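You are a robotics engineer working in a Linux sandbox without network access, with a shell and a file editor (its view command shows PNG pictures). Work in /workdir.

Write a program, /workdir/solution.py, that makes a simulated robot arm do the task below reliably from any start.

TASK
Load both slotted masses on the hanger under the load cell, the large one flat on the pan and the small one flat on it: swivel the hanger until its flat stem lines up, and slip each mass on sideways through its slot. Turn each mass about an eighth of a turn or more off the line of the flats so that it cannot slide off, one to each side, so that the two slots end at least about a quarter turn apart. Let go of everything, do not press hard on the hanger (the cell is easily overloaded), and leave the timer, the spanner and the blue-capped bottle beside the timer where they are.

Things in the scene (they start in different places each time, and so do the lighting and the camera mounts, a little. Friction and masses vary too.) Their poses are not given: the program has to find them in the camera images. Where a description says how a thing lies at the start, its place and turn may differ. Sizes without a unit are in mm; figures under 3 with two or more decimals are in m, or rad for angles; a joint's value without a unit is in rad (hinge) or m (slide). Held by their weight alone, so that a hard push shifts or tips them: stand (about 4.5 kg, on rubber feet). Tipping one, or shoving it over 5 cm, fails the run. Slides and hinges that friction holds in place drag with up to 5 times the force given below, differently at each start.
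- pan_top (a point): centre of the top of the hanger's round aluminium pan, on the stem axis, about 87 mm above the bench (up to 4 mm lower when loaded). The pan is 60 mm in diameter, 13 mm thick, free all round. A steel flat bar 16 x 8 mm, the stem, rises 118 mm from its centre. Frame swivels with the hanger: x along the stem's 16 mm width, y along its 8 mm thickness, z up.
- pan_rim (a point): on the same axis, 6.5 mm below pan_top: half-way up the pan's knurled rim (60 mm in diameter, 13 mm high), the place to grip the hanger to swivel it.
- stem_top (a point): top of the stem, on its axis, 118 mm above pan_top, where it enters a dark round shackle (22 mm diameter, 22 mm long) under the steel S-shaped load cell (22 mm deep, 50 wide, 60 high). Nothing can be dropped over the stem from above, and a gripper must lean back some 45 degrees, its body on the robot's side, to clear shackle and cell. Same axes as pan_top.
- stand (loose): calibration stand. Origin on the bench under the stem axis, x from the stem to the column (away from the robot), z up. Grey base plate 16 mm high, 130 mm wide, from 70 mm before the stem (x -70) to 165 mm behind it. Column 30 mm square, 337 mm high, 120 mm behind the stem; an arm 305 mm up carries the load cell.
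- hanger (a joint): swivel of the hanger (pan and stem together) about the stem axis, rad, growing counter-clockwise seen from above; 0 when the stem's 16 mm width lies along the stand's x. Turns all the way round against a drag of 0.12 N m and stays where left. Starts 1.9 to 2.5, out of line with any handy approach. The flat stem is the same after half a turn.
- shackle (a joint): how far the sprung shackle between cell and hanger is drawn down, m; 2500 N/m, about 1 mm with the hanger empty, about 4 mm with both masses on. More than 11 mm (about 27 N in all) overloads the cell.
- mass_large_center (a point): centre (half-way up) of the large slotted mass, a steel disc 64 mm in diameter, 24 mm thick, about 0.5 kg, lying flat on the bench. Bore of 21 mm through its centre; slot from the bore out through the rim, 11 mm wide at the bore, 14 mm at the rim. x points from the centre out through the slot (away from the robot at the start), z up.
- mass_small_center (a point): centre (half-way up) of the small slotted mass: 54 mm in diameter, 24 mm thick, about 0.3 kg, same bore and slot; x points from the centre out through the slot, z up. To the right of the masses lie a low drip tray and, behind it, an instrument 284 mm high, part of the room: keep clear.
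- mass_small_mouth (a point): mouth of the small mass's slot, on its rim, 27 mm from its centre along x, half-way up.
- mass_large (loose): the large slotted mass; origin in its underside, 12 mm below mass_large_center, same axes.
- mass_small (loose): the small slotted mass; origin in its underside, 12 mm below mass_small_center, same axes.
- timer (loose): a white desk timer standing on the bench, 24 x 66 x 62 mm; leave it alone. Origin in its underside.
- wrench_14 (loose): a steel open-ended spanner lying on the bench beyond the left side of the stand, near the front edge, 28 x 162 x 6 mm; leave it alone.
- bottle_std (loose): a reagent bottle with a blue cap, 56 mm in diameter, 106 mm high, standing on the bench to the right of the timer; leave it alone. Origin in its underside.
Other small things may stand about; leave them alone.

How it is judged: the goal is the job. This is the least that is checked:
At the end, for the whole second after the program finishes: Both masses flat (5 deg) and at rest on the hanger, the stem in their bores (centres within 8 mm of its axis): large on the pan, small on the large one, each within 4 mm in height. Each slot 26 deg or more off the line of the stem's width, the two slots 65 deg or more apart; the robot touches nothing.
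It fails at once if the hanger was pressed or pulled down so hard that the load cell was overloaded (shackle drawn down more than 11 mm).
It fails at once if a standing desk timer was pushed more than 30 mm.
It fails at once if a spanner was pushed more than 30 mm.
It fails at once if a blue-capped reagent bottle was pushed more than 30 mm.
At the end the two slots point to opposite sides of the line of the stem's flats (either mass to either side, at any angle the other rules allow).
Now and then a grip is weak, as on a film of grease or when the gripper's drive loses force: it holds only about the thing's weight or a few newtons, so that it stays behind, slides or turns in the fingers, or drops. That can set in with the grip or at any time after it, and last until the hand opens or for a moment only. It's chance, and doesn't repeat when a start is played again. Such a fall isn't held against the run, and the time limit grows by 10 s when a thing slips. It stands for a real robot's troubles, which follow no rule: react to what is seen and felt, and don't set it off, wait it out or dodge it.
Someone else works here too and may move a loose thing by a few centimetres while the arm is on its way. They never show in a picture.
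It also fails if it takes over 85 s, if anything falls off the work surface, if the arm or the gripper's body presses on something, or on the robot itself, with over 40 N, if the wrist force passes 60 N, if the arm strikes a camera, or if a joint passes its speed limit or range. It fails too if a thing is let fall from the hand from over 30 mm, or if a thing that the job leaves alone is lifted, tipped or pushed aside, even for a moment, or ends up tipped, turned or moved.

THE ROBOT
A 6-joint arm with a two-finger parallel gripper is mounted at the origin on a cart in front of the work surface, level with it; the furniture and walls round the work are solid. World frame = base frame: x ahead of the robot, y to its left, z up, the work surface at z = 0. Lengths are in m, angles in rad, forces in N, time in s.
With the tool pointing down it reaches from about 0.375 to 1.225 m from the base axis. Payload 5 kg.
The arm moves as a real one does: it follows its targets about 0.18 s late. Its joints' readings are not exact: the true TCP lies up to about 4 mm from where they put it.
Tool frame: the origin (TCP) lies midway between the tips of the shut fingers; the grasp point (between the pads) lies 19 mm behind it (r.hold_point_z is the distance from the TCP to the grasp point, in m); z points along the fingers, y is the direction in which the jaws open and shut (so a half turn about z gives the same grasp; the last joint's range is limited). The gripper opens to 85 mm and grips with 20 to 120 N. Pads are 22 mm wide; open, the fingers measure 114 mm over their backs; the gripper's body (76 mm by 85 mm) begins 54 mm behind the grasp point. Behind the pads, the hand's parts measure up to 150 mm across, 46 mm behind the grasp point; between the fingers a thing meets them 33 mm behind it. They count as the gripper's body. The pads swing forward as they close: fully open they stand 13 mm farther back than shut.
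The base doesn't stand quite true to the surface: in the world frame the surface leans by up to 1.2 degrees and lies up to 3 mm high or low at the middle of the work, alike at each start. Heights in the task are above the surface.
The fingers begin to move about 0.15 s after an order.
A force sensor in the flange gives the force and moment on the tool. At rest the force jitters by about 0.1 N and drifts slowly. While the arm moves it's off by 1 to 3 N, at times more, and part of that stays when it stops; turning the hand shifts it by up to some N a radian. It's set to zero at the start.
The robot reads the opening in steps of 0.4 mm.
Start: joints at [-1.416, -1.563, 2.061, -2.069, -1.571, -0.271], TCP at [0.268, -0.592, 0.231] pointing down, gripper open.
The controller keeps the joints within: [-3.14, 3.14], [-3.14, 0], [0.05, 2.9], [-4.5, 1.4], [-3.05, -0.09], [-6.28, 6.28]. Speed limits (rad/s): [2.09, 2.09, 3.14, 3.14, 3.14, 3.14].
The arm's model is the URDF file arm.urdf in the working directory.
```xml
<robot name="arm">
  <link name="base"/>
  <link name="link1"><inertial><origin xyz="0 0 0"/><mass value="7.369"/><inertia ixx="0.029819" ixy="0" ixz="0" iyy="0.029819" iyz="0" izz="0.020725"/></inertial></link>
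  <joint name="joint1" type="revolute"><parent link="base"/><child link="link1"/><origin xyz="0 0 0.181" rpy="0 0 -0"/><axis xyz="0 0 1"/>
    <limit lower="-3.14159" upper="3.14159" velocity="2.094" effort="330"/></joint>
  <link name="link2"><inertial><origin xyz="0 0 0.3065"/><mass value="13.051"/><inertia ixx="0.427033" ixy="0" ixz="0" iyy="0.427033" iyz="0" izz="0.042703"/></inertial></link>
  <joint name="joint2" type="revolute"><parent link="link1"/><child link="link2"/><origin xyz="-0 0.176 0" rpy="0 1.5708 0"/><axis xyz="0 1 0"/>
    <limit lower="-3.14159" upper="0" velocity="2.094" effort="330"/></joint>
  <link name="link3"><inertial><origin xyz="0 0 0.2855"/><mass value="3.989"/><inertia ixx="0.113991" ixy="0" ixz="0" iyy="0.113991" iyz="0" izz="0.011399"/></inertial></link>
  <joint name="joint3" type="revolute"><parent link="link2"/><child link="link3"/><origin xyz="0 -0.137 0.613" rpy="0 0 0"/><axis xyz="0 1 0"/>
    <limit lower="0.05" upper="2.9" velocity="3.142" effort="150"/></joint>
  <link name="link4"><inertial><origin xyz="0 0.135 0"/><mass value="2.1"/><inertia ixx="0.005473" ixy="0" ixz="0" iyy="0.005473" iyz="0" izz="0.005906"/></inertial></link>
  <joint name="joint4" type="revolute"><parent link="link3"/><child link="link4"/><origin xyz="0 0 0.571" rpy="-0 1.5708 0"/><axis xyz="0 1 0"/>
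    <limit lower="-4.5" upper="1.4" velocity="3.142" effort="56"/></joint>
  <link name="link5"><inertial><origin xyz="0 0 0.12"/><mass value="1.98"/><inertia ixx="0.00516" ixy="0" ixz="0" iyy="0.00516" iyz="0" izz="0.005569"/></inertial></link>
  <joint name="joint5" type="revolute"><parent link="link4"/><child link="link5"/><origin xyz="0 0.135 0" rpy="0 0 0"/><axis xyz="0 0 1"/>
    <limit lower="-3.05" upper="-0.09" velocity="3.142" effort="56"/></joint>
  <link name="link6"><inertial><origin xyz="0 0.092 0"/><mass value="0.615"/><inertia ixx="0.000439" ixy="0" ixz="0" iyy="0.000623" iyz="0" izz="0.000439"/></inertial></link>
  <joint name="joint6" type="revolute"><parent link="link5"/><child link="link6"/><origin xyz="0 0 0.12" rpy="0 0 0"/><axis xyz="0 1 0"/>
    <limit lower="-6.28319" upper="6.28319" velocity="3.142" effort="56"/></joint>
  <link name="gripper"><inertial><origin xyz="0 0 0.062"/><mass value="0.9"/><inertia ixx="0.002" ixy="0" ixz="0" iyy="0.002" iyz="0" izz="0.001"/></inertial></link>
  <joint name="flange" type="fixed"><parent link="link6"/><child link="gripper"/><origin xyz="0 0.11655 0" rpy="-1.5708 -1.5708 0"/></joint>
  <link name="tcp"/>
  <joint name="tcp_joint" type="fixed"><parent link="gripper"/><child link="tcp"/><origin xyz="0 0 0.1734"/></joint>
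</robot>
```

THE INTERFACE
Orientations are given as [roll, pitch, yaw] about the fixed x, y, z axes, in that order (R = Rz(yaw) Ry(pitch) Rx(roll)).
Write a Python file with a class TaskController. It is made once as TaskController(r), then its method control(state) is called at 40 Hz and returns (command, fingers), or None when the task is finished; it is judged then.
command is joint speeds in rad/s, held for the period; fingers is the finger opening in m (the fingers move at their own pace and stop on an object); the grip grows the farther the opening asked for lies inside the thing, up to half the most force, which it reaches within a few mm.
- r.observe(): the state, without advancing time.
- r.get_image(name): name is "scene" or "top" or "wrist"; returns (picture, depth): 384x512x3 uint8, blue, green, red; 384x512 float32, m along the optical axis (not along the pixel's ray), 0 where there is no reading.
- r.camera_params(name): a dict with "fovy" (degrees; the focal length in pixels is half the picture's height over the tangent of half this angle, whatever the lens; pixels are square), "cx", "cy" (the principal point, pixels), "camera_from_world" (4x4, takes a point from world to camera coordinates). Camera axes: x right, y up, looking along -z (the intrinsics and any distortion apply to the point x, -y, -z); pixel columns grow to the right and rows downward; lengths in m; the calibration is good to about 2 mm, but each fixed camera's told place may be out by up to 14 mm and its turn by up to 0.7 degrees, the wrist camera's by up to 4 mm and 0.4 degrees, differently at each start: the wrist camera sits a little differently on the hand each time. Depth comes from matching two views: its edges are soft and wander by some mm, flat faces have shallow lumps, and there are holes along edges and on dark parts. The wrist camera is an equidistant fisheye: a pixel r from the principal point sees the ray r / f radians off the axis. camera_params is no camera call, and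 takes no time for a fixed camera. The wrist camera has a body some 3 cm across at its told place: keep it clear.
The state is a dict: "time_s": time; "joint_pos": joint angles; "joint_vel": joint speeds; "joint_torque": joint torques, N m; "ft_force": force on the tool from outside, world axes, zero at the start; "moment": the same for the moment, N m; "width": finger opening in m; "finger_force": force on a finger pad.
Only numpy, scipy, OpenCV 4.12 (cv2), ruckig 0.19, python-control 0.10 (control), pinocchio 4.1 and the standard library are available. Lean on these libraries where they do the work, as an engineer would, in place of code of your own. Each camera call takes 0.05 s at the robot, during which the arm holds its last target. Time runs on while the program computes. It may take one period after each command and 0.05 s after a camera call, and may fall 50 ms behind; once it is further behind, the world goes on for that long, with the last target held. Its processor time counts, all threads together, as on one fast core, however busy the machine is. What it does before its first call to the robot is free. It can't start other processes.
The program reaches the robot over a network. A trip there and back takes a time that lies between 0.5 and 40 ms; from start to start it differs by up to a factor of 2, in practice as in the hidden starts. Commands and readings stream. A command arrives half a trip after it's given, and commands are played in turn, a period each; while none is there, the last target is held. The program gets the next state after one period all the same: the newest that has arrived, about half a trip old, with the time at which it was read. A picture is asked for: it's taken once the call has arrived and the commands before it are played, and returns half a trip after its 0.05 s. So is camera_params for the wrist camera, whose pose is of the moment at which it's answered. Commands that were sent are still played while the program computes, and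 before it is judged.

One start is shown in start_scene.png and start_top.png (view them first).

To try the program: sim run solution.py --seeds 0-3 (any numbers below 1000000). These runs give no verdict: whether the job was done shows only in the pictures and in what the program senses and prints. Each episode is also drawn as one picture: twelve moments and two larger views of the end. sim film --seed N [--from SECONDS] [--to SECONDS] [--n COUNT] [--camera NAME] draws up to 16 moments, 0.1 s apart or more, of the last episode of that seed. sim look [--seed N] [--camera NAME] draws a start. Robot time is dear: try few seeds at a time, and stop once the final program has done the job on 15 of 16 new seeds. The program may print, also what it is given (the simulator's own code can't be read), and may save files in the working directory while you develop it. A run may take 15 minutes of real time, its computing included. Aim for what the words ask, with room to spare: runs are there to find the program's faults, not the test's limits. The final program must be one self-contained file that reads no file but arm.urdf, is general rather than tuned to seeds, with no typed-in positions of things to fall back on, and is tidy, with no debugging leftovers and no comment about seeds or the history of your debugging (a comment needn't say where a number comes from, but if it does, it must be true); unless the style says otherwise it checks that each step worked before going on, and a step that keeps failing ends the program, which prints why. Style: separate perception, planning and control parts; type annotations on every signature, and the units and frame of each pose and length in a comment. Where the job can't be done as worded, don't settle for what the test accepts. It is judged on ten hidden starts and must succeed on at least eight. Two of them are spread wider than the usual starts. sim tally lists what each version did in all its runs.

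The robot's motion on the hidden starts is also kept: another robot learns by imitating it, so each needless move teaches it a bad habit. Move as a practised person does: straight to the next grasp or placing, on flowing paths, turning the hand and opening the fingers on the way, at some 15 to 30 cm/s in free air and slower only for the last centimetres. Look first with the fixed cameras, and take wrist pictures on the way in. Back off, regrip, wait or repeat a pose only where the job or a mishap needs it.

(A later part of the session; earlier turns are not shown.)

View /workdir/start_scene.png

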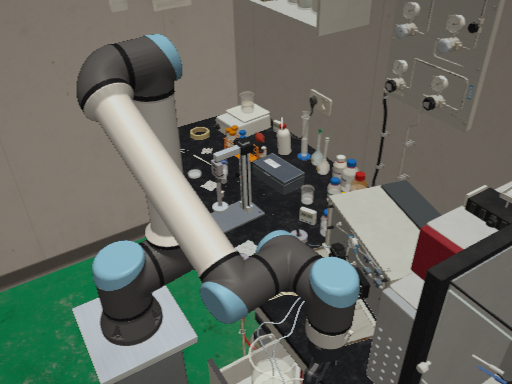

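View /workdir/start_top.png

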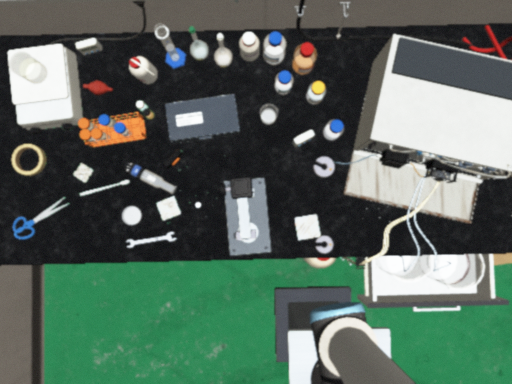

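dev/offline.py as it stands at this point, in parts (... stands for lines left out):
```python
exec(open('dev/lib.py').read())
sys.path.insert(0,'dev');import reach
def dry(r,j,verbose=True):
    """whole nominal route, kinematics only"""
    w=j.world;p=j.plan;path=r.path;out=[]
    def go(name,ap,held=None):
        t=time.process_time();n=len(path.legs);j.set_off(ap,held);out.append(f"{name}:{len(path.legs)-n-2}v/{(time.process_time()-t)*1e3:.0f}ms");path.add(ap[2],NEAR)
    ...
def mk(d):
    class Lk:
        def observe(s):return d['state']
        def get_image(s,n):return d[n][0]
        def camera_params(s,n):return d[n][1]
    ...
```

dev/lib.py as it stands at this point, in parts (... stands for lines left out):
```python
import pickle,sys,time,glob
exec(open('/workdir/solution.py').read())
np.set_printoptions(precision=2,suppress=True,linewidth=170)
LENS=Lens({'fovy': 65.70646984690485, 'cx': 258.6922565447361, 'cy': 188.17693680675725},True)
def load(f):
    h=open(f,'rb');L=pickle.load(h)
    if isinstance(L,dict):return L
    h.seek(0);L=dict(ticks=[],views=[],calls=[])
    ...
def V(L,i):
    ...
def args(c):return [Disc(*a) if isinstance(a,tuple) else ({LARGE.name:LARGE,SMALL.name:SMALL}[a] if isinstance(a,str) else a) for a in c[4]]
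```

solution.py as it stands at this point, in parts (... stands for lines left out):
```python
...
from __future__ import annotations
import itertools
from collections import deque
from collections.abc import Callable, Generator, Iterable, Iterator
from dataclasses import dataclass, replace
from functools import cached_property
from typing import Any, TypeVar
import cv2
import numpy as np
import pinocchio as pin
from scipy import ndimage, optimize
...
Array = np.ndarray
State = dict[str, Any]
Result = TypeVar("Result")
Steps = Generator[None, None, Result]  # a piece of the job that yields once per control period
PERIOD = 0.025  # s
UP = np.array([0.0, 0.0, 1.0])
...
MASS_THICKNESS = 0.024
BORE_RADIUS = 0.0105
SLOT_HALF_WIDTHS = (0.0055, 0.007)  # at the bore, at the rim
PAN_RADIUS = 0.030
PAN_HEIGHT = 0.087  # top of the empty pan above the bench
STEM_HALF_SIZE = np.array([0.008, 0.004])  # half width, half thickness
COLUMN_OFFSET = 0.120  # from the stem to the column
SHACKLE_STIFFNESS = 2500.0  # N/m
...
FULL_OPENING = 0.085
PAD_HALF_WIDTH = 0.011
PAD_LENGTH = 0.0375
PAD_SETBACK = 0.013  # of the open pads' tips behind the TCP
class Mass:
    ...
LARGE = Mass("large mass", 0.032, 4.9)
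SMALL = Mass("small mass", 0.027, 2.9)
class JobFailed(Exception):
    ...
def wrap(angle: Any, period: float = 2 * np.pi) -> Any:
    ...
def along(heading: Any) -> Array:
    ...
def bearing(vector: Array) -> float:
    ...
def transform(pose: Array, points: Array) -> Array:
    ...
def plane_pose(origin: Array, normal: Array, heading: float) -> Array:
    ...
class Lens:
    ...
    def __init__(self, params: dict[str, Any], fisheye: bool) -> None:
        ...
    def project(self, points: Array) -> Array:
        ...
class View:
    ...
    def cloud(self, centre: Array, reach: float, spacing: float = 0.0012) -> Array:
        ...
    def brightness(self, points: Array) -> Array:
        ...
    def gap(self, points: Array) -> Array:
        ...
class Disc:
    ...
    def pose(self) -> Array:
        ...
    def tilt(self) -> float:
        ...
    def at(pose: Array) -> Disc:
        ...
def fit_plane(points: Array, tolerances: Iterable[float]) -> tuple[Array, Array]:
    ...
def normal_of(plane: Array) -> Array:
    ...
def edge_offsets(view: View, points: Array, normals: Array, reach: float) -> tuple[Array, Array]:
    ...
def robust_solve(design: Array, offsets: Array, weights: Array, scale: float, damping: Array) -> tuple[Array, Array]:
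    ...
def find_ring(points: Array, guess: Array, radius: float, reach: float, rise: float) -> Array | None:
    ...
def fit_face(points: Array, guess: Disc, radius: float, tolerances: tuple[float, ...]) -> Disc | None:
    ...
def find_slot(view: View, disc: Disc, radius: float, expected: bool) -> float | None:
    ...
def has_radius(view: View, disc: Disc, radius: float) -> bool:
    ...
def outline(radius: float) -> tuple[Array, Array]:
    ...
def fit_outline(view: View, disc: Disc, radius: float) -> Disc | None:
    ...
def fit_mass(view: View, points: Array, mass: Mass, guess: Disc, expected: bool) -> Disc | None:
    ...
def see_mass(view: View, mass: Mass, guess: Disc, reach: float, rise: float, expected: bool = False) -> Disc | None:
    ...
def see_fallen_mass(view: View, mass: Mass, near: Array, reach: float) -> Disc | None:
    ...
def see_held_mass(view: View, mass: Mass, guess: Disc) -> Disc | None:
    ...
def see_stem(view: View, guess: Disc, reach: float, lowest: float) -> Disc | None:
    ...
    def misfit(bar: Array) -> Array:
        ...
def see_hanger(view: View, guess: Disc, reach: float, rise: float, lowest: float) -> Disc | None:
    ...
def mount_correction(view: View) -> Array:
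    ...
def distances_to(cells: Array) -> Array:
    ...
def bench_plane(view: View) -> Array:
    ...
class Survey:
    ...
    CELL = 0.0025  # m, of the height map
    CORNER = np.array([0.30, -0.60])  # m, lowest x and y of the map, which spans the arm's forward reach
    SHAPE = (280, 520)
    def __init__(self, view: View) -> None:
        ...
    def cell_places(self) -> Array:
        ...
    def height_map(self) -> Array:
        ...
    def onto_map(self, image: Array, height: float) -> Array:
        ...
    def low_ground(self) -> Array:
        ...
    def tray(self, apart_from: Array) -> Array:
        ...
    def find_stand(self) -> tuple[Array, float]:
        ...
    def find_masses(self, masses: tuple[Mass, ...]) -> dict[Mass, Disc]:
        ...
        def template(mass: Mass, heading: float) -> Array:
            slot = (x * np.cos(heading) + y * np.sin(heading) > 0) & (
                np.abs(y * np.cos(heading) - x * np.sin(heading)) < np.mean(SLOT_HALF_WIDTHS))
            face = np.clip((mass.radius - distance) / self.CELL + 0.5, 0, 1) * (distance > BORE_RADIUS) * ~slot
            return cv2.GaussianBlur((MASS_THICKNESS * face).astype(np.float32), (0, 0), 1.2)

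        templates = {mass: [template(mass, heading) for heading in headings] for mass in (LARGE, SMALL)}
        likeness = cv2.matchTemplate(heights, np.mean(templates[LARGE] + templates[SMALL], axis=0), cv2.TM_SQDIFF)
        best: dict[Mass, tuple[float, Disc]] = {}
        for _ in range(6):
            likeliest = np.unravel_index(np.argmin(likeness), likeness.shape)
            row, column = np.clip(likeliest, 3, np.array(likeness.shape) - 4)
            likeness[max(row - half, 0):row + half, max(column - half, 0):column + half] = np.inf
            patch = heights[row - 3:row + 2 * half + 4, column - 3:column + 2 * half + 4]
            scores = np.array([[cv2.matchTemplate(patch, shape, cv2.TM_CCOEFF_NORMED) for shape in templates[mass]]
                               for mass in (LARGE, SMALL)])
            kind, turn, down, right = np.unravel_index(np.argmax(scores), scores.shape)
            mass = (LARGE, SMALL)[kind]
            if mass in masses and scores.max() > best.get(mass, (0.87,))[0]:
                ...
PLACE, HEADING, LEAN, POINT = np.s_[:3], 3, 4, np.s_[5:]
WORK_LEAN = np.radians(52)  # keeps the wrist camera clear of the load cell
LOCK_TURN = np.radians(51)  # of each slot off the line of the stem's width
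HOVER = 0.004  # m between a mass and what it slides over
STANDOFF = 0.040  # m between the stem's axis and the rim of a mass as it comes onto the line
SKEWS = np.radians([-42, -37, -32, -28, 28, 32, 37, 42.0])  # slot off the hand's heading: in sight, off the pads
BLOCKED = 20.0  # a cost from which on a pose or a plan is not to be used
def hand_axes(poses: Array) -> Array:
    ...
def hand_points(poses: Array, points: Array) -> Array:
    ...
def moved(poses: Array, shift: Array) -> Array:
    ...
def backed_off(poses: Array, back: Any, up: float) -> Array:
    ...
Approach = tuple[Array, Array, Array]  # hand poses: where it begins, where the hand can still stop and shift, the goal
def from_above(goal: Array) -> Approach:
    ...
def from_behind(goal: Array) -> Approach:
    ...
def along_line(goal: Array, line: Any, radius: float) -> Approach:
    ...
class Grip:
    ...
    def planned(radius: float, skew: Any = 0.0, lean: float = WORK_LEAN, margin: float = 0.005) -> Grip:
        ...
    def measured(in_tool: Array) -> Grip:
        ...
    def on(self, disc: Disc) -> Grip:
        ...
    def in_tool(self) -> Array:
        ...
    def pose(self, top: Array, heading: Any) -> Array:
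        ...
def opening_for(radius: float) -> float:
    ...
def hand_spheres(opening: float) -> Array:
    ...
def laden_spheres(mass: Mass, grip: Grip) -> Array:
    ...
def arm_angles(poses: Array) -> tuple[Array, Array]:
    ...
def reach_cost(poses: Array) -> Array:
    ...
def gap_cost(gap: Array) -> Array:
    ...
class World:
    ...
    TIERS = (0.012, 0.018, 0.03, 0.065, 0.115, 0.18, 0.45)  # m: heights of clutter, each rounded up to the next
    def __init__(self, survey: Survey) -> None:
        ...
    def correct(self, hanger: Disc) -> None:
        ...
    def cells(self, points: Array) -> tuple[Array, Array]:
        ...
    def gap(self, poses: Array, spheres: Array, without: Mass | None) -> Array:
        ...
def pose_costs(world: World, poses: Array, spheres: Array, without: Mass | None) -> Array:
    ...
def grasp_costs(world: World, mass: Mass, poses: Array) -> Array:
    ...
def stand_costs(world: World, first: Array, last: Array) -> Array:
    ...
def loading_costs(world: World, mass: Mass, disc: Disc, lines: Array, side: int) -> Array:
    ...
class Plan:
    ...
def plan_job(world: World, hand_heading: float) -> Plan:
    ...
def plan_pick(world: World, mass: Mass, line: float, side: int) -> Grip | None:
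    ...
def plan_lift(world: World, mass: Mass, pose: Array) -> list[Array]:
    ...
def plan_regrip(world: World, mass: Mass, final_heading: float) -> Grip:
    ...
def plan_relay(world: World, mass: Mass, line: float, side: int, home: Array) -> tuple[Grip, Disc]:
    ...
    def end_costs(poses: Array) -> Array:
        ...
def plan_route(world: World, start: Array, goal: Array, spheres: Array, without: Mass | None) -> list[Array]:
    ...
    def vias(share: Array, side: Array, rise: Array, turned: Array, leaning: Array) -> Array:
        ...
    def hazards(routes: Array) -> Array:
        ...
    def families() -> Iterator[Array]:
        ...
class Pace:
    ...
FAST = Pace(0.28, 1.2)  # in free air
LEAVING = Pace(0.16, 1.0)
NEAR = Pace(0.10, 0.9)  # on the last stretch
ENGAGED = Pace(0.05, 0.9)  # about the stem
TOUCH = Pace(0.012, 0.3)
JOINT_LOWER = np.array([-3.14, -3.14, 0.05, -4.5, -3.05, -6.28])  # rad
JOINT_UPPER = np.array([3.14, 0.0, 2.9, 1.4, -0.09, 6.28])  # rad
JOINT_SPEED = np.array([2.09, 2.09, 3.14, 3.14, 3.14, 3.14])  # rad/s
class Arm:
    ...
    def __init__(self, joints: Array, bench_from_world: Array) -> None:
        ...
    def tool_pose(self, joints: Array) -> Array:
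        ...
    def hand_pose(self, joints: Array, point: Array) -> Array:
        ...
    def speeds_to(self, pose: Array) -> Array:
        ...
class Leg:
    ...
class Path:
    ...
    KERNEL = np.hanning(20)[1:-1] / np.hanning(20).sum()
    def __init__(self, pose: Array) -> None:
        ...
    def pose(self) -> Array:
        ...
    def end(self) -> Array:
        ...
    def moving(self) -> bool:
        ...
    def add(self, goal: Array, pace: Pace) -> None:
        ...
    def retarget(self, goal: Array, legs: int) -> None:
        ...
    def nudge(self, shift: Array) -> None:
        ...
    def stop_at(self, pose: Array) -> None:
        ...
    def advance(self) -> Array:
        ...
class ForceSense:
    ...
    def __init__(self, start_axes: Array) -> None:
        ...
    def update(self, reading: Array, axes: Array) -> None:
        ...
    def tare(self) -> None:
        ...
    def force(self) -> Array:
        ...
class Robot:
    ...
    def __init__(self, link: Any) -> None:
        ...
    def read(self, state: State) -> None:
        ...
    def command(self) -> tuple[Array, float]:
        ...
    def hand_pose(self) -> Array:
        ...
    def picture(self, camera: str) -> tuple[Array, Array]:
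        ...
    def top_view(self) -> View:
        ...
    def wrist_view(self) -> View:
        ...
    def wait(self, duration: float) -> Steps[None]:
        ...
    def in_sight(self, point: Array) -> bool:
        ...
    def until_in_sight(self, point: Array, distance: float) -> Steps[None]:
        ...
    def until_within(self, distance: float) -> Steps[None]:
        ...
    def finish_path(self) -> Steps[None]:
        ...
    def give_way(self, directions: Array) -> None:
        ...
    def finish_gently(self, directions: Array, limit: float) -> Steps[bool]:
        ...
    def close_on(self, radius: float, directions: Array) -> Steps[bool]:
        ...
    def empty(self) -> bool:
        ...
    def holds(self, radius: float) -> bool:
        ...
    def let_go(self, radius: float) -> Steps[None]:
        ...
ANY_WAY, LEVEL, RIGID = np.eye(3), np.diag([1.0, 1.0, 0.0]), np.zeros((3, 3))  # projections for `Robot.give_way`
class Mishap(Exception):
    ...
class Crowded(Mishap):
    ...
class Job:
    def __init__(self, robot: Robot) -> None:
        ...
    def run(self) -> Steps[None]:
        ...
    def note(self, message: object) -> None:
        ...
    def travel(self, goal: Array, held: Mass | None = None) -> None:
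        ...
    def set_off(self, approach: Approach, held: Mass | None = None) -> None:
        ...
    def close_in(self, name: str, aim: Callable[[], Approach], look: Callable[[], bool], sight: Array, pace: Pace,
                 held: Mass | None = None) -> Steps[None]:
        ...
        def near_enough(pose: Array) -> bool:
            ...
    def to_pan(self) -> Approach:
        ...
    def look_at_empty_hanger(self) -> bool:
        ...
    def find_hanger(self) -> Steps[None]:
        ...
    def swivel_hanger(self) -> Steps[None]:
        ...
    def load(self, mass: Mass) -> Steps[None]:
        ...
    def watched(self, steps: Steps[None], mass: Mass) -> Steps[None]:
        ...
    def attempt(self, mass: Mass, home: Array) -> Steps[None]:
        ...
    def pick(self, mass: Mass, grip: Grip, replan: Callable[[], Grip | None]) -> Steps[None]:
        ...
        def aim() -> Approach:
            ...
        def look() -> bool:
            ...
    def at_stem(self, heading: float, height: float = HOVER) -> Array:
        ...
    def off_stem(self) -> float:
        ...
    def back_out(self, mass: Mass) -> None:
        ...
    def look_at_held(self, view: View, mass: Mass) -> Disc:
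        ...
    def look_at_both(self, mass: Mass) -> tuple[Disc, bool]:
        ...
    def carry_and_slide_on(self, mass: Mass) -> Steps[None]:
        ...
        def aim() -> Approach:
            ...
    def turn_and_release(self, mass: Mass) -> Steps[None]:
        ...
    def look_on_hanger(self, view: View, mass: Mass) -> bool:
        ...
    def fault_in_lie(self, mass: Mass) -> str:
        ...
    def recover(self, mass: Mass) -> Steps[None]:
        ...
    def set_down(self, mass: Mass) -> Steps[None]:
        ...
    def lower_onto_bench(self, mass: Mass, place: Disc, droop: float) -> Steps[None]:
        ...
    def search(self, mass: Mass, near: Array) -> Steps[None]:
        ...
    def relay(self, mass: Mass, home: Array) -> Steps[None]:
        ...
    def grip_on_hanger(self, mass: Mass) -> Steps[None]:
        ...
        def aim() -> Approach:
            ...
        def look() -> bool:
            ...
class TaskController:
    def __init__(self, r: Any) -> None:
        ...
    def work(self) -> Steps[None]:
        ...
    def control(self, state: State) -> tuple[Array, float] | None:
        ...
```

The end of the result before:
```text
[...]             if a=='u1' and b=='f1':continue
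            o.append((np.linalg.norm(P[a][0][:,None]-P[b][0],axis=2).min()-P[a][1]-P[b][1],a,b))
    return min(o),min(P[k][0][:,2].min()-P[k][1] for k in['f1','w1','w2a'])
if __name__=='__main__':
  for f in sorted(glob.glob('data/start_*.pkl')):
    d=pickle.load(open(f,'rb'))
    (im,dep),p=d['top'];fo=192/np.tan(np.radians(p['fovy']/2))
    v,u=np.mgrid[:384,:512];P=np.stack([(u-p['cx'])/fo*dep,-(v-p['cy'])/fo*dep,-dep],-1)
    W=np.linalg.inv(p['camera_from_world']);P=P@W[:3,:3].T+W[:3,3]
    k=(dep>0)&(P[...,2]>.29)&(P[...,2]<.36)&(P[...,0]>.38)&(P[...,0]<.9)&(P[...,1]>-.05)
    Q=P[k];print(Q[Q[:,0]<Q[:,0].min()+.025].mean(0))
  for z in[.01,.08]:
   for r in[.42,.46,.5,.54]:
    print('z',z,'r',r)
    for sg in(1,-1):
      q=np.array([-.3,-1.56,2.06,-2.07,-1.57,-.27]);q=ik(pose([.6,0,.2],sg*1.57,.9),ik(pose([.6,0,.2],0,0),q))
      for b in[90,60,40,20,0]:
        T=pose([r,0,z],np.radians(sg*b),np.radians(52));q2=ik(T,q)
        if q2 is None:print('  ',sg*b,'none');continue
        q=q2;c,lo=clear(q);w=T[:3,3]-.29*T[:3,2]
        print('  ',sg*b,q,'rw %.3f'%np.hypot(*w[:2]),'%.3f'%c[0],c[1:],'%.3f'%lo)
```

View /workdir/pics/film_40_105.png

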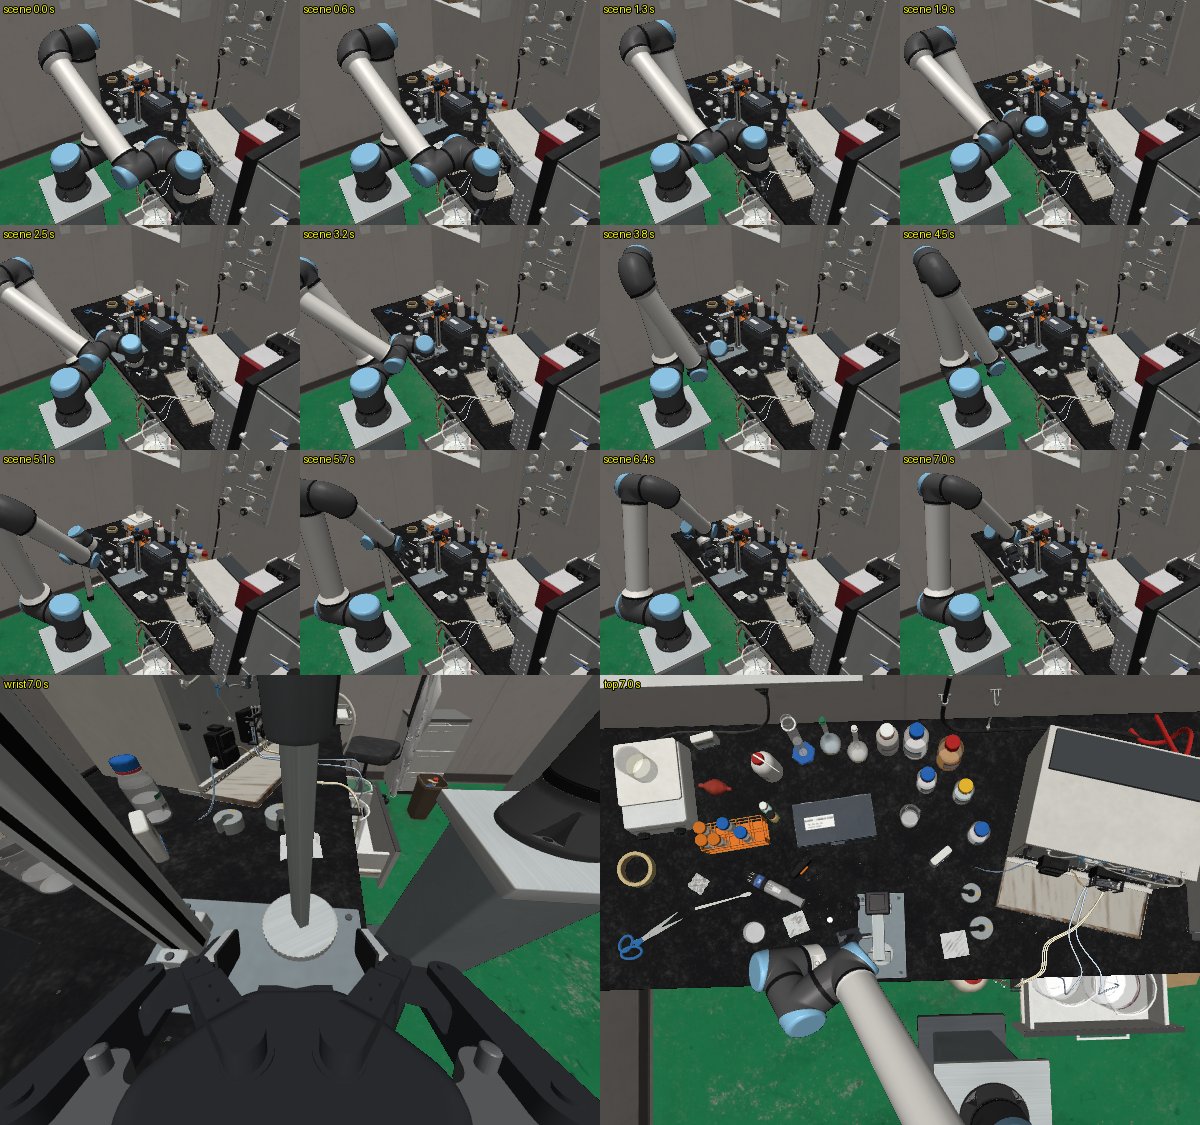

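```bash
cd /workdir && cat > dev/grab2.py <<'E'
import pickle, time
class TaskController:
    def __init__(s, r):
        d={'state':r.observe()}
        for n in ['top','wrist','scene']: d[n]=(r.get_image(n), r.camera_params(n))
        f=f'/workdir/data/more_{time.time():.3f}.pkl';pickle.dump(d,open(f,'wb'));print('F',f)
    def control(s, st): return None
E
(sim run dev/grab2.py --seeds 105-106; sim run dev/grab2.py --seeds 200-229) > dev/grabs.txt; python - <<'E'
import re,os
t=open('/workdir/dev/grabs.txt').read()
for s,f in re.findall(r'seed (\d+): ran.*?F (\S+)',t,re.S):os.rename(f,f'/workdir/data/start_s{s}.pkl')
E
ls data | grep -c start_s; tail -3 dev/grabs.txt; cat dev/mc.py
```

View /workdir/pics/look_4.png

```text
32
  printed:
    F /workdir/data/more_1799220951.919.pkl
30 run
exec(open('dev/offline.py').read().split("if __name__")[0])
fs=sorted(glob.glob('data/start_*.pkl'));rng=np.random.default_rng(int(sys.argv[1]));wide=float(sys.argv[2])
S0=Survey
for it in range(int(sys.argv[3])):
    d=pickle.load(open(fs[rng.integers(8)],'rb'));Survey=S0;r,j=mk(d)
    s0=S0(r.first_top_view);foot,sh=s0.find_stand();H=s0.height_map();C=s0.cell_places()
    H[np.hypot(*cv2.split(C-(foot+.05*along(sh))[:2]))<.17]=0
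    for m,x in s0.find_masses((LARGE,SMALL)).items():H[np.hypot(*cv2.split(C-x.top[:2]))<.045]=0
    D=cv2.distanceTransform((np.nan_to_num(H)<.03).astype(np.uint8),cv2.DIST_L2,5)*.0025
    DT=distances_to(s0.tray(C[...,1]>.1)&(C[...,1]<.1))
    U=lambda a,b:(a+b)/2+wide*(b-a)/2*rng.uniform(-1,1)
    nf=np.array([U(.47,.57),U(.25,.41),foot[2]]);nh=np.radians(U(-13,13));ms={}
    while len(ms)<2:
        m=(LARGE,SMALL)[len(ms)];p=np.array([max(.42,U(.43,.66)),U(-.11,.18),foot[2]+.024]);l=(p-nf)@plane_pose(nf,UP,nh)[:3,:3]
        if abs(l[1])<.065+.06 or any(np.linalg.norm(p-x.top)<.09 for x in ms.values()) or D[tuple(((p[:2]-S0.CORNER)/.0025).astype(int))]<.09 or DT[tuple(((p[:2]-S0.CORNER)/.0025).astype(int))]<.06:continue
        ms[m]=Disc(p,np.radians(U(60,120)),UP)
    class Survey(S0):
        def find_stand(s):return nf,nh
        def find_masses(s,m):return ms
        def height_map(s):return H
        def tray(s,a):return DT==0
    desc=f"{nf[:2]} {np.degrees(nh):.0f} "+' '.join(f"{x.top[:2]}{np.degrees(x.heading):.0f}" for x in ms.values())
    try:
        r,j=mk(d);w=j.world;w.hanger.heading=w.stand_heading+U(1.9,2.5);p0=j.plan;j.plan=p=plan_job(w,j.plan.pan_heading)
        print(desc,np.degrees([p.line,p.swivel,p.pan_heading,p0.pan_heading]).round(),p.sides[LARGE],end=' ');print(dry(r,j))
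    except Exception as e:print(desc,'FAIL',repr(e))
```

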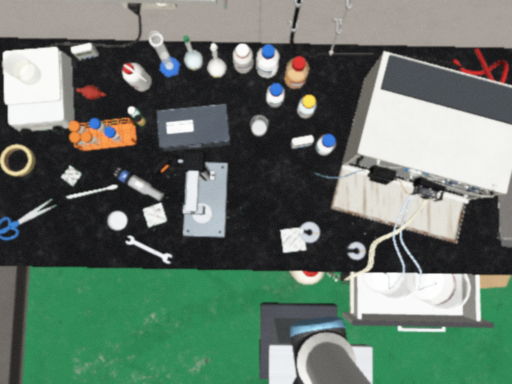

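```bash
cd /workdir && cat > dev/t15.py <<'E'
src=open('solution.py').read().replace("            if mass in masses and scores.max()","            SC.append((kind,scores[0].max(),scores[1].max(),self.CORNER + self.CELL * (np.array([row + down, column + right]) + half - 3)))\n            if mass in masses and scores.max()")
exec(open('dev/offline.py').read().split("if __name__")[0].replace("exec(open('dev/lib.py').read())",open('dev/lib.py').read().replace("open('/workdir/solution.py').read()","src")))
for f in sorted(glob.glob('data/start_*.pkl')):
    d=pickle.load(open(f,'rb'));SC=[]
    try:r,j=mk(d);w=j.world;p=j.plan;t=f"{w.hanger.top[:2]} {np.degrees(w.stand_heading):.0f} {np.degrees([p.line,p.swivel,p.pan_heading]).round()} {p.sides[LARGE]} "+' '.join(f"{x.top[:2]}{np.degrees(x.heading):.0f}" for x in w.masses.values())
    except JobFailed as e:t=str(e);j=None
    print(f[-9:-4],' '.join('%s%.2f/%.2f'%('LS'[k],a,b) for k,a,b,_ in sorted(SC,key=lambda x:-max(x[1:3]))[:3]),t)
    if j:
        try:print('        ',dry(r,j))
        except JobFailed as e:print('         FAIL',e)
E
OMP_NUM_THREADS=1 python dev/t15.py | sed 's#/[0-9]*ms##g'
```

```text
5.309 S0.89/0.95 L0.94/0.88 S0.80/0.82 [0.552 0.255] -12 [ 68. -46.  80.] 1 [0.588 0.113]100 [0.492 0.085]100
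         pan:0v pick32:0v carry:0v pick28:0v carry:0v T 14.4 v 0.56(j4) err 0.0 self 43
2.884 S0.88/0.96 L0.95/0.83 L0.82/0.81 [0.528 0.352] 3 [ 83. -46.  75.] 1 [0.64  0.155]70 [0.43 0.03]110
         pan:1v pick32:1v carry:0v pick32:0v carry:0v T 16.1 v 0.56(j4) err 0.0 self 68
3.528 L0.97/0.89 S0.85/0.94 S0.78/0.86 [0.537 0.378] -10 [ 70. -46.  70.] 1 [0.655 0.17 ]80 [ 0.473 -0.02 ]90
         pan:1v pick42:1v carry:0v pick28:0v carry:0v T 16.2 v 0.55(j4) err 0.0 self 59
3.570 S0.83/0.94 L0.93/0.89 S0.78/0.81 [0.488 0.387] 9 [ 69. -66.  80.] 1 [0.47  0.138]90 [0.475 0.003]70
         pan:1v pick28:1v carry:0v pick-28:0v carry:0v T 17.0 v 0.56(j4) err 0.0 self 30
5.264 L0.96/0.83 S0.91/0.95 S0.74/0.82 [0.47  0.366] -10 [ 70. -46.  80.] 1 [0.585 0.148]90 [ 0.482 -0.052]100
         pan:1v pick28:1v carry:1v pick28:0v carry:0v T 17.1 v 0.57(j4) err 0.0 self 22
3.314 S0.81/0.94 L0.94/0.81 S0.76/0.82 [0.496 0.407] -4 [ 51. -71.  75.] -1 [0.607 0.158]80 [ 0.43 -0.1 ]60
         pan:1v pick-28:1v carry:0v pick32:1v carry:0v T 18.4 v 0.55(j1) err 0.0 self 63
4.114 S0.87/0.95 L0.94/0.81 S0.81/0.81 [0.557 0.382] -6 [ 74. -46.  75.] 1 [ 0.485 -0.1  ]70 [0.477 0.143]110
         pan:1v pick37:0v carry:0v pick28:0v carry:0v T 17.4 v 0.56(j4) err 0.0 self 51
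4.240 L0.96/0.91 S0.83/0.95 S0.74/0.84 [0.546 0.269] -4 [ 76. -46.  85.] 1 [0.585 0.143]100 [0.52  0.008]60
         pan:0v pick32:0v carry:0v pick28:0v carry:0v T 14.4 v 0.55(j4) err 0.0 self 19
_s105 L0.96/0.86 S0.87/0.96 S0.70/0.76 [0.472 0.312] 0 [ 80. -46.  60.] 1 [0.63  0.062]70 [0.51  0.018]90
         pan:1v pick28:1v carry:0v pick28:0v carry:0v T 16.0 v 0.57(j4) err 0.0 self 27
_s106 S0.83/0.95 S0.92/0.93 S0.78/0.80 the top camera shows no large mass
_s200 S0.86/0.97 L0.96/0.86 S0.81/0.83 [0.466 0.396] -7 [ 53. -66.  75.] 1 [0.57  0.078]80 [0.625 0.15 ]80
         pan:1v pick42:1v carry:0v pick37:0v carry:0v T 17.0 v 0.56(j4) err 0.0 self 45
_s201 L0.97/0.87 S0.83/0.93 S0.77/0.83 [0.543 0.293] 1 [ 81. -46.  85.] 1 [ 0.455 -0.125]80 [0.502 0.025]100
         pan:0v pick37:0v carry:0v pick28:0v carry:0v T 16.3 v 0.56(j4) err 0.0 self 42
_s202 L0.96/0.88 S0.81/0.93 L0.80/0.80 [0.546 0.33 ] 5 [ 80. -51.  75.] 1 [0.495 0.015]80 [0.64  0.113]70
         pan:1v pick42:1v carry:0v pick28:0v carry:0v T 15.5 v 0.53(j4) err 0.0 self 83
_s203 S0.87/0.97 L0.96/0.83 S0.74/0.77 [0.533 0.351] -5 [ 75. -46.  75.] 1 [ 0.432 -0.007]100 [0.713 0.09 ]90
         pan:1v RELAY pick42:1v carry:0v pick28:0v carry:0v T 16.6 v 0.56(j4) err 0.0 self 73
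_s204 S0.88/0.97 L0.95/0.83 S0.79/0.83 [0.549 0.348] -6 [ 49. -71.  75.] 1 [ 0.453 -0.073]50 [0.637 0.163]110
         pan:1v pick42:1v carry:0v pick-28:0v carry:0v T 17.5 v 0.56(j4) err 0.0 self 77
_s205 S0.88/0.96 L0.91/0.91 S0.77/0.84 [0.548 0.402] -6 [ 74. -46.  75.] 1 [0.52 0.03]80 [0.508 0.155]90
         pan:1v pick32:0v carry:0v pick28:0v carry:0v T 16.2 v 0.56(j4) err 0.0 self 43
_s206 S0.82/0.94 L0.92/0.88 S0.74/0.80 [0.538 0.362] -2 [ 78. -46.  75.] 1 [ 0.465 -0.055]90 [0.675 0.168]100
         pan:1v pick32:1v carry:0v pick42:0v carry:0v T 16.4 v 0.55(j4) err 0.0 self 62
_s207 S0.86/0.96 L0.94/0.92 S0.79/0.82 [0.443 0.368] 2 [ 82. -46. 100.] 1 [0.517 0.15 ]110 [ 0.422 -0.022]100
         pan:1v pick32:0v carry:0v pick28:0v carry:0v T 16.3 v 0.56(j4) err 0.0 self 25
_s208 L0.96/0.90 S0.81/0.94 S0.73/0.83 [0.496 0.356] 1 [ 81. -46.  90.] 1 [0.66  0.195]80 [0.505 0.098]90
         pan:1v pick37:1v carry:0v pick28:0v carry:0v T 15.0 v 0.55(j4) err 0.0 self 53
_s209 L0.94/0.80 S0.79/0.94 S0.81/0.82 [0.474 0.349] -11 [ 44. -71.  75.] 1 [0.455 0.02 ]80 [0.643 0.068]70
         pan:1v pick42:1v carry:1v pick-28:0v carry:0v T 17.5 v 0.56(j4) err 0.0 self 46
_s210 S0.81/0.95 L0.95/0.84 L0.83/0.80 [0.462 0.196] 4 [ 79. -51. -20.] -1 [ 0.47  -0.083]120 [ 0.54  -0.007]90
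         FAIL the hand has no clear way to where it has to go
_s211 S0.87/0.95 L0.94/0.93 S0.78/0.82 [0.482 0.388] 3 [ 83. -46.  75.] 1 [0.557 0.085]90 [0.66  0.193]100
         pan:1v pick32:0v carry:0v RELAY pick32:0v carry:0v T 15.5 v 0.55(j4) err 0.0 self 30
_s212 S0.87/0.96 L0.93/0.89 S0.77/0.81 [0.486 0.262] 8 [ 88. -46. 105.] 1 [0.657 0.158]90 [ 0.445 -0.007]80
         pan:0v pick28:0v carry:0v pick37:0v carry:0v T 14.8 v 0.56(j4) err 0.0 self 40
_s213 L0.97/0.84 S0.85/0.95 S0.74/0.83 [0.489 0.407] -2 [ 78. -46.  75.] 1 [0.545 0.052]80 [0.568 0.138]80
         pan:1v pick42:0v carry:0v pick32:0v carry:0v T 16.1 v 0.50(j4) err 0.0 self 45
_s214 S0.87/0.96 L0.93/0.87 S0.74/0.81 [0.522 0.355] 9 [ 84. -51.  75.] 1 [0.672 0.095]110 [ 0.46  -0.035]80
         pan:1v pick28:1v carry:0v pick37:0v carry:0v T 16.7 v 0.54(j1) err 0.0 self 50
_s215 L0.95/0.88 S0.82/0.95 S0.79/0.81 [0.509 0.305] 8 [ 83. -51. 100.] 1 [0.525 0.11 ]70 [ 0.463 -0.095]90
         pan:0v pick28:0v carry:0v pick-28:0v carry:0v T 15.7 v 0.55(j4) err 0.0 self 29
_s216 S0.84/0.96 L0.95/0.83 L0.83/0.81 [0.563 0.348] 3 [ 78. -51.  75.] 1 [0.535 0.188]100 [0.568 0.055]80
         pan:0v pick42:0v carry:0v pick32:0v carry:0v T 14.9 v 0.55(j6) err 0.0 self 49
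_s217 S0.84/0.95 L0.93/0.89 S0.65/0.73 [0.544 0.376] 3 [ 83. -46.  75.] 1 [0.613 0.055]110 [0.647 0.143]100
         pan:1v pick42:0v carry:0v pick42:0v carry:0v T 15.8 v 0.56(j4) err 0.0 self 95
_s218 L0.95/0.91 S0.83/0.95 L0.81/0.79 [0.523 0.365] 5 [ 80. -51.  75.] 1 [0.495 0.08 ]80 [0.635 0.193]90
         pan:1v pick42:1v carry:0v pick28:0v carry:0v T 15.3 v 0.52(j6) err 0.0 self 64
_s219 S0.83/0.96 L0.93/0.90 S0.71/0.79 [0.469 0.368] 12 [ 77. -61.  75.] 1 [0.49 0.18]120 [ 0.438 -0.065]70
         pan:1v pick32:1v carry:0v pick-28:0v carry:0v T 17.4 v 0.57(j4) err 0.0 self 48
_s220 S0.88/0.95 L0.94/0.86 S0.78/0.82 [0.561 0.293] 10 [ 75. -61.  75.] 1 [0.58  0.042]110 [0.525 0.118]110
         pan:0v pick28:0v carry:0v pick32:0v carry:0v T 15.8 v 0.56(j6) err 0.0 self 60
_s221 S0.87/0.96 L0.94/0.85 S0.77/0.81 [0.503 0.399] 4 [ 69. -61.  80.] -1 [0.647 0.12 ]90 [0.427 0.055]70
         pan:1v pick-28:1v carry:0v pick42:0v carry:0v T 17.3 v 0.56(j4) err 0.0 self 41
_s222 L0.97/0.88 S0.84/0.95 S0.71/0.82 [0.505 0.379] 9 [ 89. -46.  75.] 1 [0.597 0.188]110 [ 0.422 -0.105]80
         pan:1v pick42:1v carry:0v pick28:0v carry:0v T 16.7 v 0.53(j4) err 0.0 self 66
_s223 S0.83/0.93 L0.93/0.86 L0.76/0.75 [0.568 0.309] -4 [ 76. -46.  75.] 1 [0.515 0.163]90 [ 0.463 -0.037]90
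         pan:0v pick32:0v carry:0v pick28:0v carry:0v T 15.3 v 0.57(j4) err 0.0 self 52
_s224 S0.88/0.96 L0.96/0.84 S0.79/0.82 [0.499 0.343] -8 [ 57. -61.  75.] 1 [0.438 0.028]90 [0.615 0.035]60
         pan:1v pick37:1v carry:0v pick-28:0v carry:0v T 16.7 v 0.55(j4) err 0.0 self 59
_s225 S0.82/0.96 L0.94/0.83 S0.79/0.83 [0.519 0.355] -7 [ 48. -71.  75.] -1 [0.62  0.148]80 [0.455 0.   ]80
         pan:1v pick-28:1v carry:0v pick37:1v carry:0v T 17.2 v 0.56(j4) err 0.0 self 70
_s226 S0.85/0.94 L0.94/0.88 S0.81/0.84 [0.512 0.378] 7 [ 87. -46.  75.] 1 [0.535 0.088]110 [0.637 0.16 ]120
         pan:1v pick42:0v carry:0v pick42:0v carry:0v T 15.6 v 0.56(j4) err 0.0 self 43
_s227 S0.85/0.97 L0.94/0.86 S0.73/0.83 [0.559 0.216] -4 [ 61. -61.  60.] -1 [0.427 0.003]100 [0.46  0.093]70
         pan:0v pick-37:1v carry:0v pick28:0v carry:0v T 16.0 v 0.57(j6) err 0.0 self 34
_s228 S0.87/0.97 L0.95/0.85 S0.73/0.83 [0.541 0.406] -6 [ 54. -66.  75.] -1 [0.657 0.105]70 [0.448 0.052]80
         pan:1v pick-28:0v carry:0v pick32:0v carry:0v T 17.7 v 0.55(j4) err 0.0 self 47
_s229 L0.95/0.89 S0.83/0.94 S0.76/0.79 [0.465 0.393] -3 [ 77. -46.  80.] 1 [0.62  0.095]80 [ 0.487 -0.002]110
         pan:1v pick42:1v carry:0v pick28:0v carry:0v T 16.9 v 0.56(j4) err 0.0 self 55
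```

```bash
cd /workdir && cat > dev/t16.py <<'E'
exec(open('dev/offline.py').read().split("if __name__")[0])
for xy in([.45,.19],[.46,.30]):
  print(xy)
  for z,back in((.097,0),(.145,0),(.109,.055)):
    print(' z',z,'back',back)
    for h in range(-30,121,10):
        p=backed_off(Grip.planned(.03).pose(np.array([*xy,z]),np.radians(h)),back,0);q,r=arm_angles(p);c,lo=reach.clear(q)
        print('   ',h,q,'rw %.3f'%r,'self %.0f'%(c[0]*1e3),c[1:],'low %.2f'%lo,'cost %.1f'%reach_cost(p))
d=pickle.load(open('data/start_s105.pkl','rb'))
for st in(1.9,2.2,2.5):
  r,j=mk(d);w=j.world;w.correct(Disc(w.hanger.top+[-.013,-.008,0],st,UP));p=plan_job(w,j.plan.pan_heading);print(np.degrees([p.line,p.swivel,p.pan_heading]))
E
OMP_NUM_THREADS=1 python dev/t16.py
```

```text
[0.45, 0.19]
 z 0.097 back 0
    -30 [ 0.396 -1.222  2.7   -3.709 -2.248  0.679] rw 0.397 self 115 ('u0', 'w2a') low 0.12 cost 0.0
    -20 [ 0.317 -1.181  2.753 -3.932 -2.079  0.451] rw 0.361 self 88 ('u0', 'w2a') low 0.11 cost 0.2
    -10 [ 0.207 -1.143  2.807 -4.105 -1.869  0.242] rw 0.328 self 61 ('u0', 'w2a') low 0.10 cost 0.9
    0 [ 0.067 -1.107  2.858 -4.228 -1.623  0.041] rw 0.301 self 34 ('u0', 'w2a') low 0.10 cost 38.6
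    10 [-0.094 -1.08   2.904 -4.285 -1.36  -0.168] rw 0.282 self 8 ('u0', 'w2a') low 0.10 cost 94.5
    20 [-0.253 -1.087  2.938 -4.234 -1.108 -0.4  ] rw 0.272 self -14 ('u0', 'w2a') low 0.11 cost 120.8
    30 [-0.383 -1.174  2.953 -4.018 -0.901 -0.667] rw 0.275 self -28 ('u0', 'w2a') low 0.12 cost 126.7
    40 [-0.47  -1.35   2.94  -3.626 -0.76  -0.966] rw 0.289 self -27 ('u0', 'w2a') low 0.15 cost 109.2
    50 [-0.515 -1.531  2.895 -3.163 -0.684 -1.278] rw 0.312 self -2 ('u0', 'w2a') low 0.18 cost 47.7
    60 [-0.527 -1.632  2.823 -2.757 -0.663 -1.576] rw 0.342 self 42 ('u0', 'w2a') low 0.21 cost 0.8
    70 [-0.517 -1.654  2.738 -2.445 -0.681 -1.839] rw 0.376 self 90 ('u1', 'w2a') low 0.21 cost 0.0
    80 [-0.491 -1.629  2.649 -2.211 -0.724 -2.06 ] rw 0.413 self 137 ('u1', 'w2a') low 0.21 cost 0.0
    90 [-0.455 -1.585  2.561 -2.035 -0.784 -2.242] rw 0.451 self 181 ('u1', 'w2a') low 0.21 cost 0.0
    100 [-0.412 -1.534  2.477 -1.897 -0.855 -2.394] rw 0.488 self 221 ('u1', 'w2a') low 0.21 cost 0.0
    110 [-0.364 -1.482  2.397 -1.788 -0.932 -2.523] rw 0.524 self 256 ('u1', 'w2a') low 0.21 cost 0.0
    120 [-0.313 -1.434  2.323 -1.701 -1.014 -2.634] rw 0.558 self 287 ('u1', 'w2a') low 0.21 cost 0.0
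 z 0.145 back 0
    -30 [ 0.396 -1.4    2.69  -3.52  -2.248  0.679] rw 0.397 self 118 ('u0', 'w2a') low 0.17 cost 0.0
    -20 [ 0.317 -1.385  2.746 -3.72  -2.079  0.451] rw 0.361 self 88 ('u0', 'w2a') low 0.16 cost 0.2
    -10 [ 0.207 -1.38   2.801 -3.863 -1.869  0.242] rw 0.328 self 58 ('u0', 'w2a') low 0.15 cost 0.9
    0 [ 0.067 -1.386  2.853 -3.945 -1.623  0.041] rw 0.301 self 30 ('u0', 'w2a') low 0.15 cost 38.6
    10 [-0.094 -1.408  2.897 -3.949 -1.36  -0.168] rw 0.282 self 4 ('u0', 'w2a') low 0.15 cost 94.5
    20 [-0.253 -1.465  2.926 -3.844 -1.108 -0.4  ] rw 0.272 self -16 ('u0', 'w2a') low 0.16 cost 120.8
    30 [-0.383 -1.573  2.932 -3.597 -0.901 -0.667] rw 0.275 self -22 ('u0', 'w2a') low 0.17 cost 113.7
    40 [-0.47  -1.71   2.908 -3.234 -0.76  -0.966] rw 0.289 self -10 ('u0', 'w2a') low 0.20 cost 74.2
    50 [-0.515 -1.809  2.854 -2.845 -0.684 -1.278] rw 0.312 self 23 ('u0', 'w2a') low 0.23 cost 7.7
    60 [-0.527 -1.838  2.78  -2.508 -0.663 -1.576] rw 0.342 self 68 ('u1', 'w2a') low 0.26 cost 0.6
    70 [-0.517 -1.812  2.695 -2.243 -0.681 -1.839] rw 0.376 self 114 ('u1', 'w2a') low 0.26 cost 0.0
    80 [-0.491 -1.758  2.607 -2.041 -0.724 -2.06 ] rw 0.413 self 160 ('u1', 'w2a') low 0.26 cost 0.0
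    90 [-0.455 -1.694  2.521 -1.886 -0.784 -2.242] rw 0.451 self 202 ('u1', 'w2a') low 0.26 cost 0.0
    100 [-0.412 -1.629  2.439 -1.764 -0.855 -2.394] rw 0.488 self 240 ('u1', 'w2a') low 0.26 cost 0.0
    110 [-0.364 -1.568  2.361 -1.667 -0.932 -2.523] rw 0.524 self 273 ('u1', 'w2a') low 0.26 cost 0.0
    120 [-0.313 -1.512  2.288 -1.588 -1.014 -2.634] rw 0.558 self 296 ('u0', 'g') low 0.26 cost 0.0
 z 0.109 back 0.055
    -30 [ 0.526 -1.311  2.722 -3.55  -2.323  0.82 ] rw 0.390 self 99 ('u0', 'w2a') low 0.15 cost 0.0
    -20 [ 0.436 -1.258  2.796 -3.845 -2.162  0.552] rw 0.343 self 61 ('u0', 'w2a') low 0.13 cost 0.6
    -10 [ 0.294 -1.197  2.872 -4.097 -1.935  0.302] rw 0.299 self 22 ('u0', 'w2a') low 0.12 cost 43.5
    0 [ 0.086 -1.109  2.951 -4.319 -1.638  0.053] rw 0.261 self -19 ('u0', 'w2a') low 0.11 cost 154.7
    10 [-0.185 -0.948  3.034 -4.532 -1.29  -0.227] rw 0.232 self -63 ('u0', 'w2a') low 0.11 cost 237.7
    20 [-0.464 -0.541  3.126 -4.877 -0.962 -0.576] rw 0.218 self -105 ('u0', 'w2a') low 0.13 cost 357.9
    30 [-0.656 -1.493  3.096 -3.628 -0.755 -0.98 ] rw 0.222 self -103 ('u1', 'w2a') low 0.16 cost 317.9
    40 [-0.736 -1.972  3.01  -2.78  -0.675 -1.352] rw 0.242 self -60 ('u1', 'w2a') low 0.20 cost 207.0
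    50 [-0.747 -1.969  2.919 -2.458 -0.665 -1.65 ] rw 0.276 self -8 ('sh', 'w1') low 0.23 cost 110.4
    60 [-0.723 -1.882  2.822 -2.262 -0.688 -1.888] rw 0.317 self 49 ('sh', 'w1') low 0.23 cost 1.1
    70 [-0.68  -1.786  2.722 -2.112 -0.73  -2.08 ] rw 0.363 self 102 ('u1', 'w2a') low 0.22 cost 0.1
    80 [-0.628 -1.695  2.622 -1.986 -0.784 -2.24 ] rw 0.410 self 154 ('u1', 'w2a') low 0.22 cost 0.0
    90 [-0.57  -1.613  2.524 -1.878 -0.845 -2.376] rw 0.457 self 201 ('u1', 'w2a') low 0.22 cost 0.0
    100 [-0.508 -1.538  2.43  -1.783 -0.913 -2.493] rw 0.503 self 243 ('u1', 'w2a') low 0.22 cost 0.0
    110 [-0.443 -1.471  2.34  -1.701 -0.984 -2.596] rw 0.547 self 280 ('u1', 'w2a') low 0.22 cost 0.0
    120 [-0.378 -1.411  2.256 -1.629 -1.06  -2.688] rw 0.587 self 312 ('u1', 'w2a') low 0.22 cost 0.0
[0.46, 0.3]
 z 0.097 back 0
    -30 [ 0.62  -1.226  2.539 -3.371 -2.371  0.934] rw 0.491 self 198 ('u1', 'w2a') low 0.15 cost 0.0
    -20 [ 0.576 -1.195  2.592 -3.624 -2.251  0.685] rw 0.454 self 176 ('u0', 'w2a') low 0.12 cost 0.0
    -10 [ 0.51  -1.172  2.643 -3.823 -2.093  0.466] rw 0.418 self 151 ('u0', 'w2a') low 0.11 cost 0.0
    0 [ 0.422 -1.154  2.692 -3.971 -1.899  0.27 ] rw 0.386 self 126 ('u0', 'w2a') low 0.10 cost 0.0
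    10 [ 0.312 -1.143  2.737 -4.068 -1.679  0.085] rw 0.360 self 102 ('u0', 'w2a') low 0.10 cost 0.2
    20 [ 0.188 -1.139  2.774 -4.107 -1.444 -0.1  ] rw 0.342 self 80 ('u0', 'w2a') low 0.10 cost 0.6
    30 [ 0.064 -1.152  2.8   -4.073 -1.213 -0.296] rw 0.333 self 64 ('u0', 'w2a') low 0.10 cost 0.8
    40 [-0.045 -1.19   2.811 -3.947 -1.008 -0.515] rw 0.335 self 55 ('u0', 'w2a') low 0.11 cost 0.7
    50 [-0.128 -1.26   2.805 -3.72  -0.845 -0.765] rw 0.348 self 54 ('u0', 'w2a') low 0.13 cost 0.6
    60 [-0.181 -1.353  2.778 -3.401 -0.734 -1.046] rw 0.369 self 65 ('u0', 'w2a') low 0.16 cost 0.4
    70 [-0.208 -1.441  2.727 -3.036 -0.676 -1.343] rw 0.398 self 93 ('u0', 'w2a') low 0.19 cost 0.0
    80 [-0.213 -1.492  2.655 -2.685 -0.664 -1.633] rw 0.431 self 131 ('u1', 'w2a') low 0.22 cost 0.0
    90 [-0.202 -1.501  2.57  -2.389 -0.689 -1.892] rw 0.468 self 174 ('u1', 'w2a') low 0.21 cost 0.0
    100 [-0.179 -1.479  2.48  -2.154 -0.739 -2.111] rw 0.505 self 217 ('u1', 'w2a') low 0.21 cost 0.0
    110 [-0.148 -1.441  2.391 -1.973 -0.805 -2.293] rw 0.543 self 256 ('u1', 'w2a') low 0.21 cost 0.0
    120 [-0.11  -1.397  2.306 -1.831 -0.883 -2.444] rw 0.579 self 291 ('u1', 'w2a') low 0.21 cost 0.0
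 z 0.145 back 0
    -30 [ 0.62  -1.356  2.527 -3.23  -2.371  0.934] rw 0.491 self 200 ('u1', 'w2a') low 0.19 cost 0.0
    -20 [ 0.576 -1.339  2.584 -3.471 -2.251  0.685] rw 0.454 self 177 ('u1', 'w2a') low 0.17 cost 0.0
    -10 [ 0.51  -1.332  2.637 -3.657 -2.093  0.466] rw 0.418 self 151 ('u0', 'w2a') low 0.16 cost 0.0
    0 [ 0.422 -1.333  2.688 -3.788 -1.899  0.27 ] rw 0.386 self 124 ('u0', 'w2a') low 0.15 cost 0.0
    10 [ 0.312 -1.341  2.733 -3.866 -1.679  0.085] rw 0.360 self 99 ('u0', 'w2a') low 0.15 cost 0.2
    20 [ 0.188 -1.356  2.77  -3.886 -1.444 -0.1  ] rw 0.342 self 77 ('u0', 'w2a') low 0.15 cost 0.6
    30 [ 0.064 -1.384  2.794 -3.835 -1.213 -0.296] rw 0.333 self 62 ('u0', 'w2a') low 0.15 cost 0.8
    40 [-0.045 -1.428  2.801 -3.7   -1.008 -0.515] rw 0.335 self 55 ('u0', 'w2a') low 0.16 cost 0.7
    50 [-0.128 -1.49   2.79  -3.475 -0.845 -0.765] rw 0.348 self 59 ('u0', 'w2a') low 0.18 cost 0.5
    60 [-0.181 -1.561  2.756 -3.172 -0.734 -1.046] rw 0.369 self 76 ('u0', 'w2a') low 0.20 cost 0.2
    70 [-0.208 -1.616  2.7   -2.833 -0.676 -1.343] rw 0.398 self 109 ('u1', 'w2a') low 0.24 cost 0.0
    80 [-0.213 -1.635  2.623 -2.51  -0.664 -1.633] rw 0.431 self 147 ('u1', 'w2a') low 0.26 cost 0.0
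    90 [-0.202 -1.619  2.536 -2.237 -0.689 -1.892] rw 0.468 self 190 ('u1', 'w2a') low 0.26 cost 0.0
    100 [-0.179 -1.579  2.446 -2.02  -0.739 -2.111] rw 0.505 self 233 ('u1', 'w2a') low 0.26 cost 0.0
    110 [-0.148 -1.529  2.358 -1.852 -0.805 -2.293] rw 0.543 self 271 ('u1', 'w2a') low 0.26 cost 0.0
    120 [-0.11  -1.476  2.274 -1.72  -0.883 -2.444] rw 0.579 self 304 ('u1', 'w2a') low 0.26 cost 0.0
 z 0.109 back 0.055
    -30 [ 0.732 -1.297  2.545 -3.196 -2.418  1.083] rw 0.490 self 191 ('u1', 'w2a') low 0.17 cost 0.0
    -20 [ 0.687 -1.267  2.62  -3.502 -2.316  0.804] rw 0.443 self 158 ('u0', 'w2a') low 0.15 cost 0.0
    -10 [ 0.611 -1.239  2.69  -3.758 -2.162  0.552] rw 0.397 self 122 ('u0', 'w2a') low 0.13 cost 0.0
    0 [ 0.496 -1.213  2.759 -3.961 -1.956  0.322] rw 0.354 self 86 ('u0', 'w2a') low 0.12 cost 0.3
    10 [ 0.341 -1.189  2.824 -4.107 -1.701  0.103] rw 0.318 self 51 ('u0', 'w2a') low 0.11 cost 1.1
    20 [ 0.151 -1.171  2.882 -4.18  -1.415 -0.123] rw 0.291 self 18 ('u0', 'w2a') low 0.11 cost 66.5
    30 [-0.044 -1.186  2.923 -4.13  -1.133 -0.374] rw 0.278 self -7 ('u0', 'w2a') low 0.12 cost 103.5
    40 [-0.204 -1.282  2.936 -3.896 -0.904 -0.662] rw 0.282 self -20 ('u0', 'w2a') low 0.13 cost 103.0
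    50 [-0.307 -1.446  2.911 -3.489 -0.755 -0.981] rw 0.300 self -11 ('u0', 'w2a') low 0.16 cost 70.0
    60 [-0.357 -1.582  2.849 -3.047 -0.681 -1.304] rw 0.331 self 24 ('u0', 'w2a') low 0.20 cost 1.1
    70 [-0.368 -1.634  2.761 -2.674 -0.663 -1.602] rw 0.370 self 76 ('u1', 'w2a') low 0.23 cost 0.2
    80 [-0.355 -1.62   2.66  -2.385 -0.684 -1.859] rw 0.414 self 130 ('u1', 'w2a') low 0.23 cost 0.0
    90 [-0.325 -1.574  2.555 -2.163 -0.728 -2.072] rw 0.461 self 182 ('u1', 'w2a') low 0.22 cost 0.0
    100 [-0.285 -1.515  2.45  -1.99  -0.787 -2.248] rw 0.508 self 231 ('u1', 'w2a') low 0.22 cost 0.0
    110 [-0.238 -1.452  2.349 -1.851 -0.855 -2.395] rw 0.555 self 274 ('u1', 'w2a') low 0.22 cost 0.0
    120 [-0.186 -1.391  2.253 -1.737 -0.93  -2.52 ] rw 0.599 self 311 ('u1', 'w2a') low 0.22 cost 0.0
[-4.714 66.424 -5.   ]
[ -9.714  44.235 -35.   ]
[-9.714 27.046 70.   ]
```

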